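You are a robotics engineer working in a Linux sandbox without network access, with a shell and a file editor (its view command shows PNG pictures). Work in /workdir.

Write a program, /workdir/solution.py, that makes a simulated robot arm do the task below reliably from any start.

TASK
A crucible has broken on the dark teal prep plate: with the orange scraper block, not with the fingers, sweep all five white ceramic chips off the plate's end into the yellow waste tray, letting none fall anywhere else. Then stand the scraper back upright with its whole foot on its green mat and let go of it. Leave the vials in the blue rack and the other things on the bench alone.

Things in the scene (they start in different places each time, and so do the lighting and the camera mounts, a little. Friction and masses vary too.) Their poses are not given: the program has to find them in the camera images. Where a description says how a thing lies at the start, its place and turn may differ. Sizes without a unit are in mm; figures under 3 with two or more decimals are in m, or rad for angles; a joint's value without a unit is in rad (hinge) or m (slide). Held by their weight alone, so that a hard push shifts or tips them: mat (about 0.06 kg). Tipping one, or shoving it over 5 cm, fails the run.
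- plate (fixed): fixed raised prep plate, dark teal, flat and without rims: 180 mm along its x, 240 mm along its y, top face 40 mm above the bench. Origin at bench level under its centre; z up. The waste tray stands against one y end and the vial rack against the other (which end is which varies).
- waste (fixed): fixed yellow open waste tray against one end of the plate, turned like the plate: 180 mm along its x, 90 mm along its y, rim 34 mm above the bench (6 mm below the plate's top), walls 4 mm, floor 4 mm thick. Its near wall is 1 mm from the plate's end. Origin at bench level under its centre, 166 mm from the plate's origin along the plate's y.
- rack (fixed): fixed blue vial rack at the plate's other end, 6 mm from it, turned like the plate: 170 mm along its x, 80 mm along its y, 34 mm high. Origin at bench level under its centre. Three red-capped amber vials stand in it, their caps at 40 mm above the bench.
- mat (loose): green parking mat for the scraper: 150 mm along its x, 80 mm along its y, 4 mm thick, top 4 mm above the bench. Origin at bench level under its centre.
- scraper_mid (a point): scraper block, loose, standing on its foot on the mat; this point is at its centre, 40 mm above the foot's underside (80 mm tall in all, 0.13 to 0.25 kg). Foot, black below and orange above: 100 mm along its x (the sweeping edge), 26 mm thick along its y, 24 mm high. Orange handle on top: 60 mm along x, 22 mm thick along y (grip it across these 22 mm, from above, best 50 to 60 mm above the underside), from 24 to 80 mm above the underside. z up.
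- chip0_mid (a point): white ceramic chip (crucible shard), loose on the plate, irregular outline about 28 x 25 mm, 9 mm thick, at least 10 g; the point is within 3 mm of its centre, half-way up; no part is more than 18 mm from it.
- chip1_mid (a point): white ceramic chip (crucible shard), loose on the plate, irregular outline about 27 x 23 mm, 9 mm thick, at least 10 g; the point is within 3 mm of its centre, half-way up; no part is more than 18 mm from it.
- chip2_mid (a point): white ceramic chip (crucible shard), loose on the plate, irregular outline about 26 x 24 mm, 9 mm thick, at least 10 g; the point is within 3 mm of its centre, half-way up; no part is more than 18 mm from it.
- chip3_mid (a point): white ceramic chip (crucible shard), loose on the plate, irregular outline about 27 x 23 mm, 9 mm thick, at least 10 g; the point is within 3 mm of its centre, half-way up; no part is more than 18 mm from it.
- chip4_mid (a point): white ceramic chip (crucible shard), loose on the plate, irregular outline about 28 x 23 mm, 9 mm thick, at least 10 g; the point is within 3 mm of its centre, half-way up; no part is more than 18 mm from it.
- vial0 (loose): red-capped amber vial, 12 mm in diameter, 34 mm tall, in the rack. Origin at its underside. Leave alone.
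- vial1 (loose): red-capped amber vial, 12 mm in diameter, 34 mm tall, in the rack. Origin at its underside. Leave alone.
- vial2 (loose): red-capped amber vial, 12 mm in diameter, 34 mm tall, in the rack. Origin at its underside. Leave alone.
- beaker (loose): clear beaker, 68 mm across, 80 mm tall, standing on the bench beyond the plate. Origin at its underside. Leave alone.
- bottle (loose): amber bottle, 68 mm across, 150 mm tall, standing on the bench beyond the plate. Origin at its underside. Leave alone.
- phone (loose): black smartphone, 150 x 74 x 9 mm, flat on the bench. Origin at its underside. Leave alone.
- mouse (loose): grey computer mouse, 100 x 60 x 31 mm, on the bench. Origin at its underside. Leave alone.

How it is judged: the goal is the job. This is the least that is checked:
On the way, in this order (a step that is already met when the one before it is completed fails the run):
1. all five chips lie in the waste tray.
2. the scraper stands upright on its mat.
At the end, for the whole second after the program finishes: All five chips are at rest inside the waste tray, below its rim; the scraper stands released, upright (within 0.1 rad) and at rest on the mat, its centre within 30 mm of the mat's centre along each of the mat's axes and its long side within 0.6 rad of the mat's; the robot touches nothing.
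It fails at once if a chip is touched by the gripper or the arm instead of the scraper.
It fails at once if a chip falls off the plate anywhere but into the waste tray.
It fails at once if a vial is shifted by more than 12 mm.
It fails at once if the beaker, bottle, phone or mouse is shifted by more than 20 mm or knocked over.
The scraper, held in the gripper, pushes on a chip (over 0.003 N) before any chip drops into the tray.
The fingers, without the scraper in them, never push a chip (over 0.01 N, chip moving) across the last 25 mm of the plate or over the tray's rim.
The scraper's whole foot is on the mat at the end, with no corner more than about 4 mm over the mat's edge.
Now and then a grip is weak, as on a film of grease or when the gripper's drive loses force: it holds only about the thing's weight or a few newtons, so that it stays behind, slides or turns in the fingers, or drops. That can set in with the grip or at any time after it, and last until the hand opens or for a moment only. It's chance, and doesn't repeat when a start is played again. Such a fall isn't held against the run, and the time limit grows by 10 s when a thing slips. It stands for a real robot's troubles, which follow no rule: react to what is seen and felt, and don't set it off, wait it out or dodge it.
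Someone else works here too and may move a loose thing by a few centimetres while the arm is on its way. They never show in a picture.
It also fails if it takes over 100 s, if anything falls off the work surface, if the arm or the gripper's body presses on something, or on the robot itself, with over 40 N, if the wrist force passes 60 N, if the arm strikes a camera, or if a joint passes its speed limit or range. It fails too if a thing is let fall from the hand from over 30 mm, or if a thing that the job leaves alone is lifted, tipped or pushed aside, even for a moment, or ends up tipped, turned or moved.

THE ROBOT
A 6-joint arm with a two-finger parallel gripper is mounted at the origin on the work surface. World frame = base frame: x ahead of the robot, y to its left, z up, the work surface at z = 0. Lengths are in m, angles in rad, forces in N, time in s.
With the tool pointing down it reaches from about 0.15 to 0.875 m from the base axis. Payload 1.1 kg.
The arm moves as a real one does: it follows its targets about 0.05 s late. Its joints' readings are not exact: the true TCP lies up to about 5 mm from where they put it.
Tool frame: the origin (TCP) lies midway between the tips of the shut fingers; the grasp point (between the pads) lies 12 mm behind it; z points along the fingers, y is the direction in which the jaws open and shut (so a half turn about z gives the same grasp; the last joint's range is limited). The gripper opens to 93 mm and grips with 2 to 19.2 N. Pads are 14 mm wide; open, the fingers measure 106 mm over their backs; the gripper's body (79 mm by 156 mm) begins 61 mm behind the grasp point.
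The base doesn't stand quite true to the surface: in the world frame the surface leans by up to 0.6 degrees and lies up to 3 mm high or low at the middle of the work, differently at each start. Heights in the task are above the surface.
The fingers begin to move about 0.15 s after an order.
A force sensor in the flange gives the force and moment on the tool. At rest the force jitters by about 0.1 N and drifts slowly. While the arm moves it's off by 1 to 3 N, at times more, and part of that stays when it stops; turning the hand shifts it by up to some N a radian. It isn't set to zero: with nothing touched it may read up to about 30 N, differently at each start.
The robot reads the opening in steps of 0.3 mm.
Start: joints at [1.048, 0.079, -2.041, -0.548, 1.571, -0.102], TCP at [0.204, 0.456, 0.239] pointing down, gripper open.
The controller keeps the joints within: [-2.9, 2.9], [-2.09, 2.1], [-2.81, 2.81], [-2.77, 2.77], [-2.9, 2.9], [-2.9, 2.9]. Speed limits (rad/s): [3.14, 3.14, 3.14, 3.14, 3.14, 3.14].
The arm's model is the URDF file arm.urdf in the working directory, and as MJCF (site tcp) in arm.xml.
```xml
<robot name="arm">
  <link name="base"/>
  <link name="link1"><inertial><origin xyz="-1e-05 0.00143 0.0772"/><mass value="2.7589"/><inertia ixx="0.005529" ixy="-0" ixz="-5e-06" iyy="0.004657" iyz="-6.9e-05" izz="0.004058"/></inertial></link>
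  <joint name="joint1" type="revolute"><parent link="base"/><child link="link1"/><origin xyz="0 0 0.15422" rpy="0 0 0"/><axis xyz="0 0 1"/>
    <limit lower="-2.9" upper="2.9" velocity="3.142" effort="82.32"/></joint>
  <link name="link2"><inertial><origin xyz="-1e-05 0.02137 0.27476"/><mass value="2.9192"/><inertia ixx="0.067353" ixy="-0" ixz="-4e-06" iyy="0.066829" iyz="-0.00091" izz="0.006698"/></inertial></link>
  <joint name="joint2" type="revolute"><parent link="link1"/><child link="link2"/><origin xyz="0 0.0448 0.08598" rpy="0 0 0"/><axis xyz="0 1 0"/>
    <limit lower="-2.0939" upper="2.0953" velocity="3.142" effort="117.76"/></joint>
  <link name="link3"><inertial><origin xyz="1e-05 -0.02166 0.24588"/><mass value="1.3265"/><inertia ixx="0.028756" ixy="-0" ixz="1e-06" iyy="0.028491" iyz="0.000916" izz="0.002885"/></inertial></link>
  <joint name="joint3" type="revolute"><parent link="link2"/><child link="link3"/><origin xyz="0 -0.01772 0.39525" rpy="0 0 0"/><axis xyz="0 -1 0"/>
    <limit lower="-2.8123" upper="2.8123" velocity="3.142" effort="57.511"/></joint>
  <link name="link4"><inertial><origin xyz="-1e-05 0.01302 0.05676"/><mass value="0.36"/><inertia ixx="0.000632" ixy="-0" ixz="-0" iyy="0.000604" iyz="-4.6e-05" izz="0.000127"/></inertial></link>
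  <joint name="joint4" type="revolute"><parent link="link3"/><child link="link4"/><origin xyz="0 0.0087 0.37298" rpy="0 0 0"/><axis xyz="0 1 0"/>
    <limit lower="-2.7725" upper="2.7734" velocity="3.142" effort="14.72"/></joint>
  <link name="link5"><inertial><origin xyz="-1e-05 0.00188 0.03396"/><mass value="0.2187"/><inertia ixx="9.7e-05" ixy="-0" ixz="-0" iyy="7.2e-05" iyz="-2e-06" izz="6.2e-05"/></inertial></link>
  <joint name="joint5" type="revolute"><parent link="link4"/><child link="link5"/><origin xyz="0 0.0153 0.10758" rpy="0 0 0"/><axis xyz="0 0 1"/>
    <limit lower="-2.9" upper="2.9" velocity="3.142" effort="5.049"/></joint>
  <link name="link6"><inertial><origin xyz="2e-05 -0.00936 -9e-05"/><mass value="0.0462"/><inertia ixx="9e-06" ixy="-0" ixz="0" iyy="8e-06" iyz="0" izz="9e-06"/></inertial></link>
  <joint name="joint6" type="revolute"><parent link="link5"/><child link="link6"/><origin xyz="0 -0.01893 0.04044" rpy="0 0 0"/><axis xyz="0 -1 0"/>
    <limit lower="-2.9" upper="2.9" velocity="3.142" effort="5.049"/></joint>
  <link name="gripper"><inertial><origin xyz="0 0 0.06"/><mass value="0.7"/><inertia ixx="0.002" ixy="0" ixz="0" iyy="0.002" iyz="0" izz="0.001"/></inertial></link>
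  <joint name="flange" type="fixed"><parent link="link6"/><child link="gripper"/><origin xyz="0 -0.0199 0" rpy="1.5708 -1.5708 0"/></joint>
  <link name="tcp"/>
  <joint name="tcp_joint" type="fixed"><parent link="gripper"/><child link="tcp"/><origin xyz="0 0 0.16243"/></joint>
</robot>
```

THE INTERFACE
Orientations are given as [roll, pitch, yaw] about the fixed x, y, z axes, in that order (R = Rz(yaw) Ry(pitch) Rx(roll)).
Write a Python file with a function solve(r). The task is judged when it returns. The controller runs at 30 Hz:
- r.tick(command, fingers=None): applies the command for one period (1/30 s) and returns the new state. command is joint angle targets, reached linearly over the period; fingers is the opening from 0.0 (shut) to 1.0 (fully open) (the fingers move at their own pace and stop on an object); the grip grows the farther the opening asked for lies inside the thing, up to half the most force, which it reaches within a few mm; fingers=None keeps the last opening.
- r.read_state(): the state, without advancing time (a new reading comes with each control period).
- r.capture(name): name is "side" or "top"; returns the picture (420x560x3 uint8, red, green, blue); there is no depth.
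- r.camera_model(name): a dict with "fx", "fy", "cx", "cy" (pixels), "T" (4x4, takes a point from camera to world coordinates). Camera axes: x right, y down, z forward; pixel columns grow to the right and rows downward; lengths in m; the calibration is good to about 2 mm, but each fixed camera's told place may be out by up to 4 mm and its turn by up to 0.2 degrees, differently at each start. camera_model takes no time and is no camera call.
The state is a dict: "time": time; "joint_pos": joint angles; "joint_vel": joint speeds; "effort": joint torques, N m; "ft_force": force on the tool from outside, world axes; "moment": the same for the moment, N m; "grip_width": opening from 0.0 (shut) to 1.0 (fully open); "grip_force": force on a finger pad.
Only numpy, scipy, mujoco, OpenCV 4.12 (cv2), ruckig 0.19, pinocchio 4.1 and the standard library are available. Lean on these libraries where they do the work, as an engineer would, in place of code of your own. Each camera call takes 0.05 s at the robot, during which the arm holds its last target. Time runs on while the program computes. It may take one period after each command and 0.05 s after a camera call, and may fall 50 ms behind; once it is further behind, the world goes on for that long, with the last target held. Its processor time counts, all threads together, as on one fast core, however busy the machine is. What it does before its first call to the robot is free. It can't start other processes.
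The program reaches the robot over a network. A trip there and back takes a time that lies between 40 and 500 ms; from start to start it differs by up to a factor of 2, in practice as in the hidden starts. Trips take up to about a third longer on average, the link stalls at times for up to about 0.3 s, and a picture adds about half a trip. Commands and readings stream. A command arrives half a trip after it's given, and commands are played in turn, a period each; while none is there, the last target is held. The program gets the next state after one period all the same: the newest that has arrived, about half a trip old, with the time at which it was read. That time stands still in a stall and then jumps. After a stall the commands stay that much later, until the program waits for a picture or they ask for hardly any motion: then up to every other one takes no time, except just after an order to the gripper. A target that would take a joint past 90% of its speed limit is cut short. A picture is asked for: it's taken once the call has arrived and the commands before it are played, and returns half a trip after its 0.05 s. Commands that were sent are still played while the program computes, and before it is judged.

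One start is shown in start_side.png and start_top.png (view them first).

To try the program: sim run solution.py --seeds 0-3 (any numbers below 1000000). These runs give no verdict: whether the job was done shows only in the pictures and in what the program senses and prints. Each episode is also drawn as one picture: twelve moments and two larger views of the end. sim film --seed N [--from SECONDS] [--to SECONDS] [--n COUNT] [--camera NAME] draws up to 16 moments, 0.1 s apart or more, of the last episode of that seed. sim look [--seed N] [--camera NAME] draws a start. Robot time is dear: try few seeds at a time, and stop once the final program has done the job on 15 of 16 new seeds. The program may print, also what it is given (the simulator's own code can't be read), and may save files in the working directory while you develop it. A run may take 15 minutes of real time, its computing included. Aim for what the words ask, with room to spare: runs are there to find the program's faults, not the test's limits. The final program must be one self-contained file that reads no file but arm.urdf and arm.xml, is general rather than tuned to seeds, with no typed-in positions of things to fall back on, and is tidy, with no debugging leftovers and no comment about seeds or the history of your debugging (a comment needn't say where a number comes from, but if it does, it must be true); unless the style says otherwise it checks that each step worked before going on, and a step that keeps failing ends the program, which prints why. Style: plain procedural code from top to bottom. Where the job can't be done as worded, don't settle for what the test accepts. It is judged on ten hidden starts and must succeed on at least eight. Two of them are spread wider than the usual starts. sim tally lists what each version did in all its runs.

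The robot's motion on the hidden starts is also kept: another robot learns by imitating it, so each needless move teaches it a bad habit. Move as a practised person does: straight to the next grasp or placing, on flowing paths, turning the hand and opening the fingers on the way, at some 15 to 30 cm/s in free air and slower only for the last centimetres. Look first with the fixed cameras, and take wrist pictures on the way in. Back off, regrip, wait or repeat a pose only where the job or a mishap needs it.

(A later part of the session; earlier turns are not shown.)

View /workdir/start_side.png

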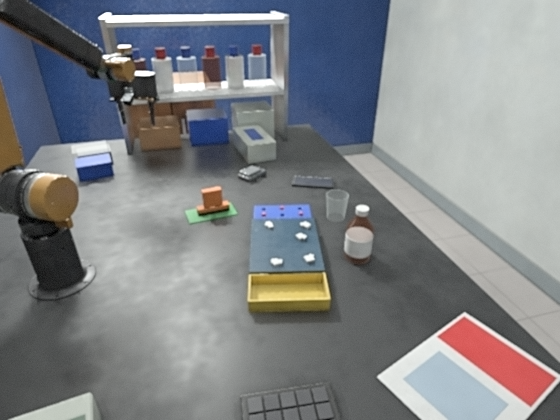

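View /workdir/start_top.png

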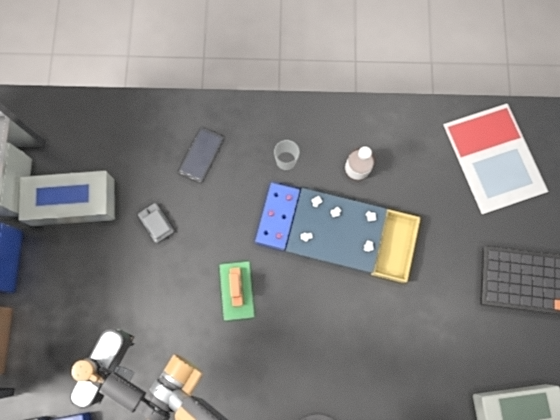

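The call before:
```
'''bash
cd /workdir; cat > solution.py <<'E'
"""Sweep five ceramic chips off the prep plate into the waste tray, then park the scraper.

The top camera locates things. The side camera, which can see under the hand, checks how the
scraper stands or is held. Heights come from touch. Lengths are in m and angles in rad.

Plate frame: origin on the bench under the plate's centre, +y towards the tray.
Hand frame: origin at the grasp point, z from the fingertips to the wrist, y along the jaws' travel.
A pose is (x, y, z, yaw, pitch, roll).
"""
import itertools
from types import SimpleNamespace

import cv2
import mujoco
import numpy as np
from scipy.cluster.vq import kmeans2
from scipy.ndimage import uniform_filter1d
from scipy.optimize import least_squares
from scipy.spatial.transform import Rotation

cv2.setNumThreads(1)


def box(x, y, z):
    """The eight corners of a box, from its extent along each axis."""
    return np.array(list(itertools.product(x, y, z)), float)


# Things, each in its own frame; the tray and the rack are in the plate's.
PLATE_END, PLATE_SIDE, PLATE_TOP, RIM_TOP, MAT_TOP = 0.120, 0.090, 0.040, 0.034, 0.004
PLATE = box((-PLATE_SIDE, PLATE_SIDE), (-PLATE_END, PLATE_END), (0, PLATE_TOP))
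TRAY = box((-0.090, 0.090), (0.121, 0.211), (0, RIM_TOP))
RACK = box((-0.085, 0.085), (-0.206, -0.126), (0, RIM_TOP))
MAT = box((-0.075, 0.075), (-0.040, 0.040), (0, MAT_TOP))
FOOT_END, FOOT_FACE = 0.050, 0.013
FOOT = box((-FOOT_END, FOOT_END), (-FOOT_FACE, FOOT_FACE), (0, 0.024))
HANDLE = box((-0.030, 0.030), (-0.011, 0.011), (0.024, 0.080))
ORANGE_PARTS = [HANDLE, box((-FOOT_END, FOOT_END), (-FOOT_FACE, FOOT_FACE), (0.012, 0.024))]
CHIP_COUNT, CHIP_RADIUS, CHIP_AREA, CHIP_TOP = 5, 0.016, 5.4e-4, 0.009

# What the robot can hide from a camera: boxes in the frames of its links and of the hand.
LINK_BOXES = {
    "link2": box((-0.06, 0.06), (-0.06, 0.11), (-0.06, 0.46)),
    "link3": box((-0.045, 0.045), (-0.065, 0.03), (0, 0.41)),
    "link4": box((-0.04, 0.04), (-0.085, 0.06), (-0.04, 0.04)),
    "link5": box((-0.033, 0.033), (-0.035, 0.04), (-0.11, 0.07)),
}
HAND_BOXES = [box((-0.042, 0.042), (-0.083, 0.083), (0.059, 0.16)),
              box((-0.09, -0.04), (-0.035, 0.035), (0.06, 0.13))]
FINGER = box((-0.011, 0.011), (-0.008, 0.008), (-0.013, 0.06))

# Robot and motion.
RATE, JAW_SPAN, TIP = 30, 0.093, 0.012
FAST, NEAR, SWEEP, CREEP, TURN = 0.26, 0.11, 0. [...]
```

View /workdir/m1.png

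View /workdir/m2.png

```text
0 5 2 0.048 [0.021 0.001]
1 5 2 0.053 [0.024 0.001]
2 5 2 0.051 [0.017 0.001]
3 5 2 0.05 [0.013 0.001]
4 5 2 0.046 [0.023 0.003]
5 5 3 0.037 [0.015 0.003 0.001]
6 5 3 0.044 [0.02  0.003 0.001]
7 5 2 0.042 [0.021 0.009]
8 5 3 0.037 [0.022 0.003 0.001]
9 5 2 0.051 [0.017 0.001]
10 5 2 0.046 [0.019 0.003]
11 5 3 0.05 [0.02  0.008 0.   ]
pre [-0.062 -0.056  0.001 -0.057 -0.055 -0.    -0.061  0.076  0.051  0.086] None [0.519 0.328 0.    0.254 0.    0.   ] 0.026 0.008
grasp [-0.062 -0.057  0.001 -0.057 -0.055 -0.    -0.061  0.076  0.051  0.086] [-0.     0.001 -0.045] [0.517 0.337 0.    0.244 0.    0.   ] 0.013 0.013
hover [-0.062 -0.057  0.001 -0.057 -0.055 -0.    -0.061  0.076  0.051  0.086] [ 0.001 -0.     0.001] [0.517 0.335 0.    0.28  0.    0.   ] 0.009 0.011
touch [-0.062 -0.057  0.001 -0.057 -0.055 -0.    -0.061  0.076  0.051  0.085] [ 0.004 -0.003 -0.041] [0.517 0.335 0.    0.283 0.    0.   ] 0.011 0.004
end [-0.061  0.076  0.051  0.085] [ 0.002 -0.006  0.003] [0.516 0.334 0.    0.283 0.    0.   ] 0.013 0.01
hover2 [0.051 0.085] [ 0.001  0.    -0.01 ] [0.516 0.334 0.    0.283 0.    0.   ] 0.008 0.009
end2 [0.051 0.085] [ 0.001 -0.006  0.002] [0.516 0.334 0.    0.286 0.    0.   ] 0.011 0.003
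mat [] [-0.004  0.002  0.03 ] [0.518 0.333 0.    0.316 0.    0.   ] 0.009 0.007
done [] None [0.521 0.328 0.    0.224 0.    0.   ] 0.026 0.012
```

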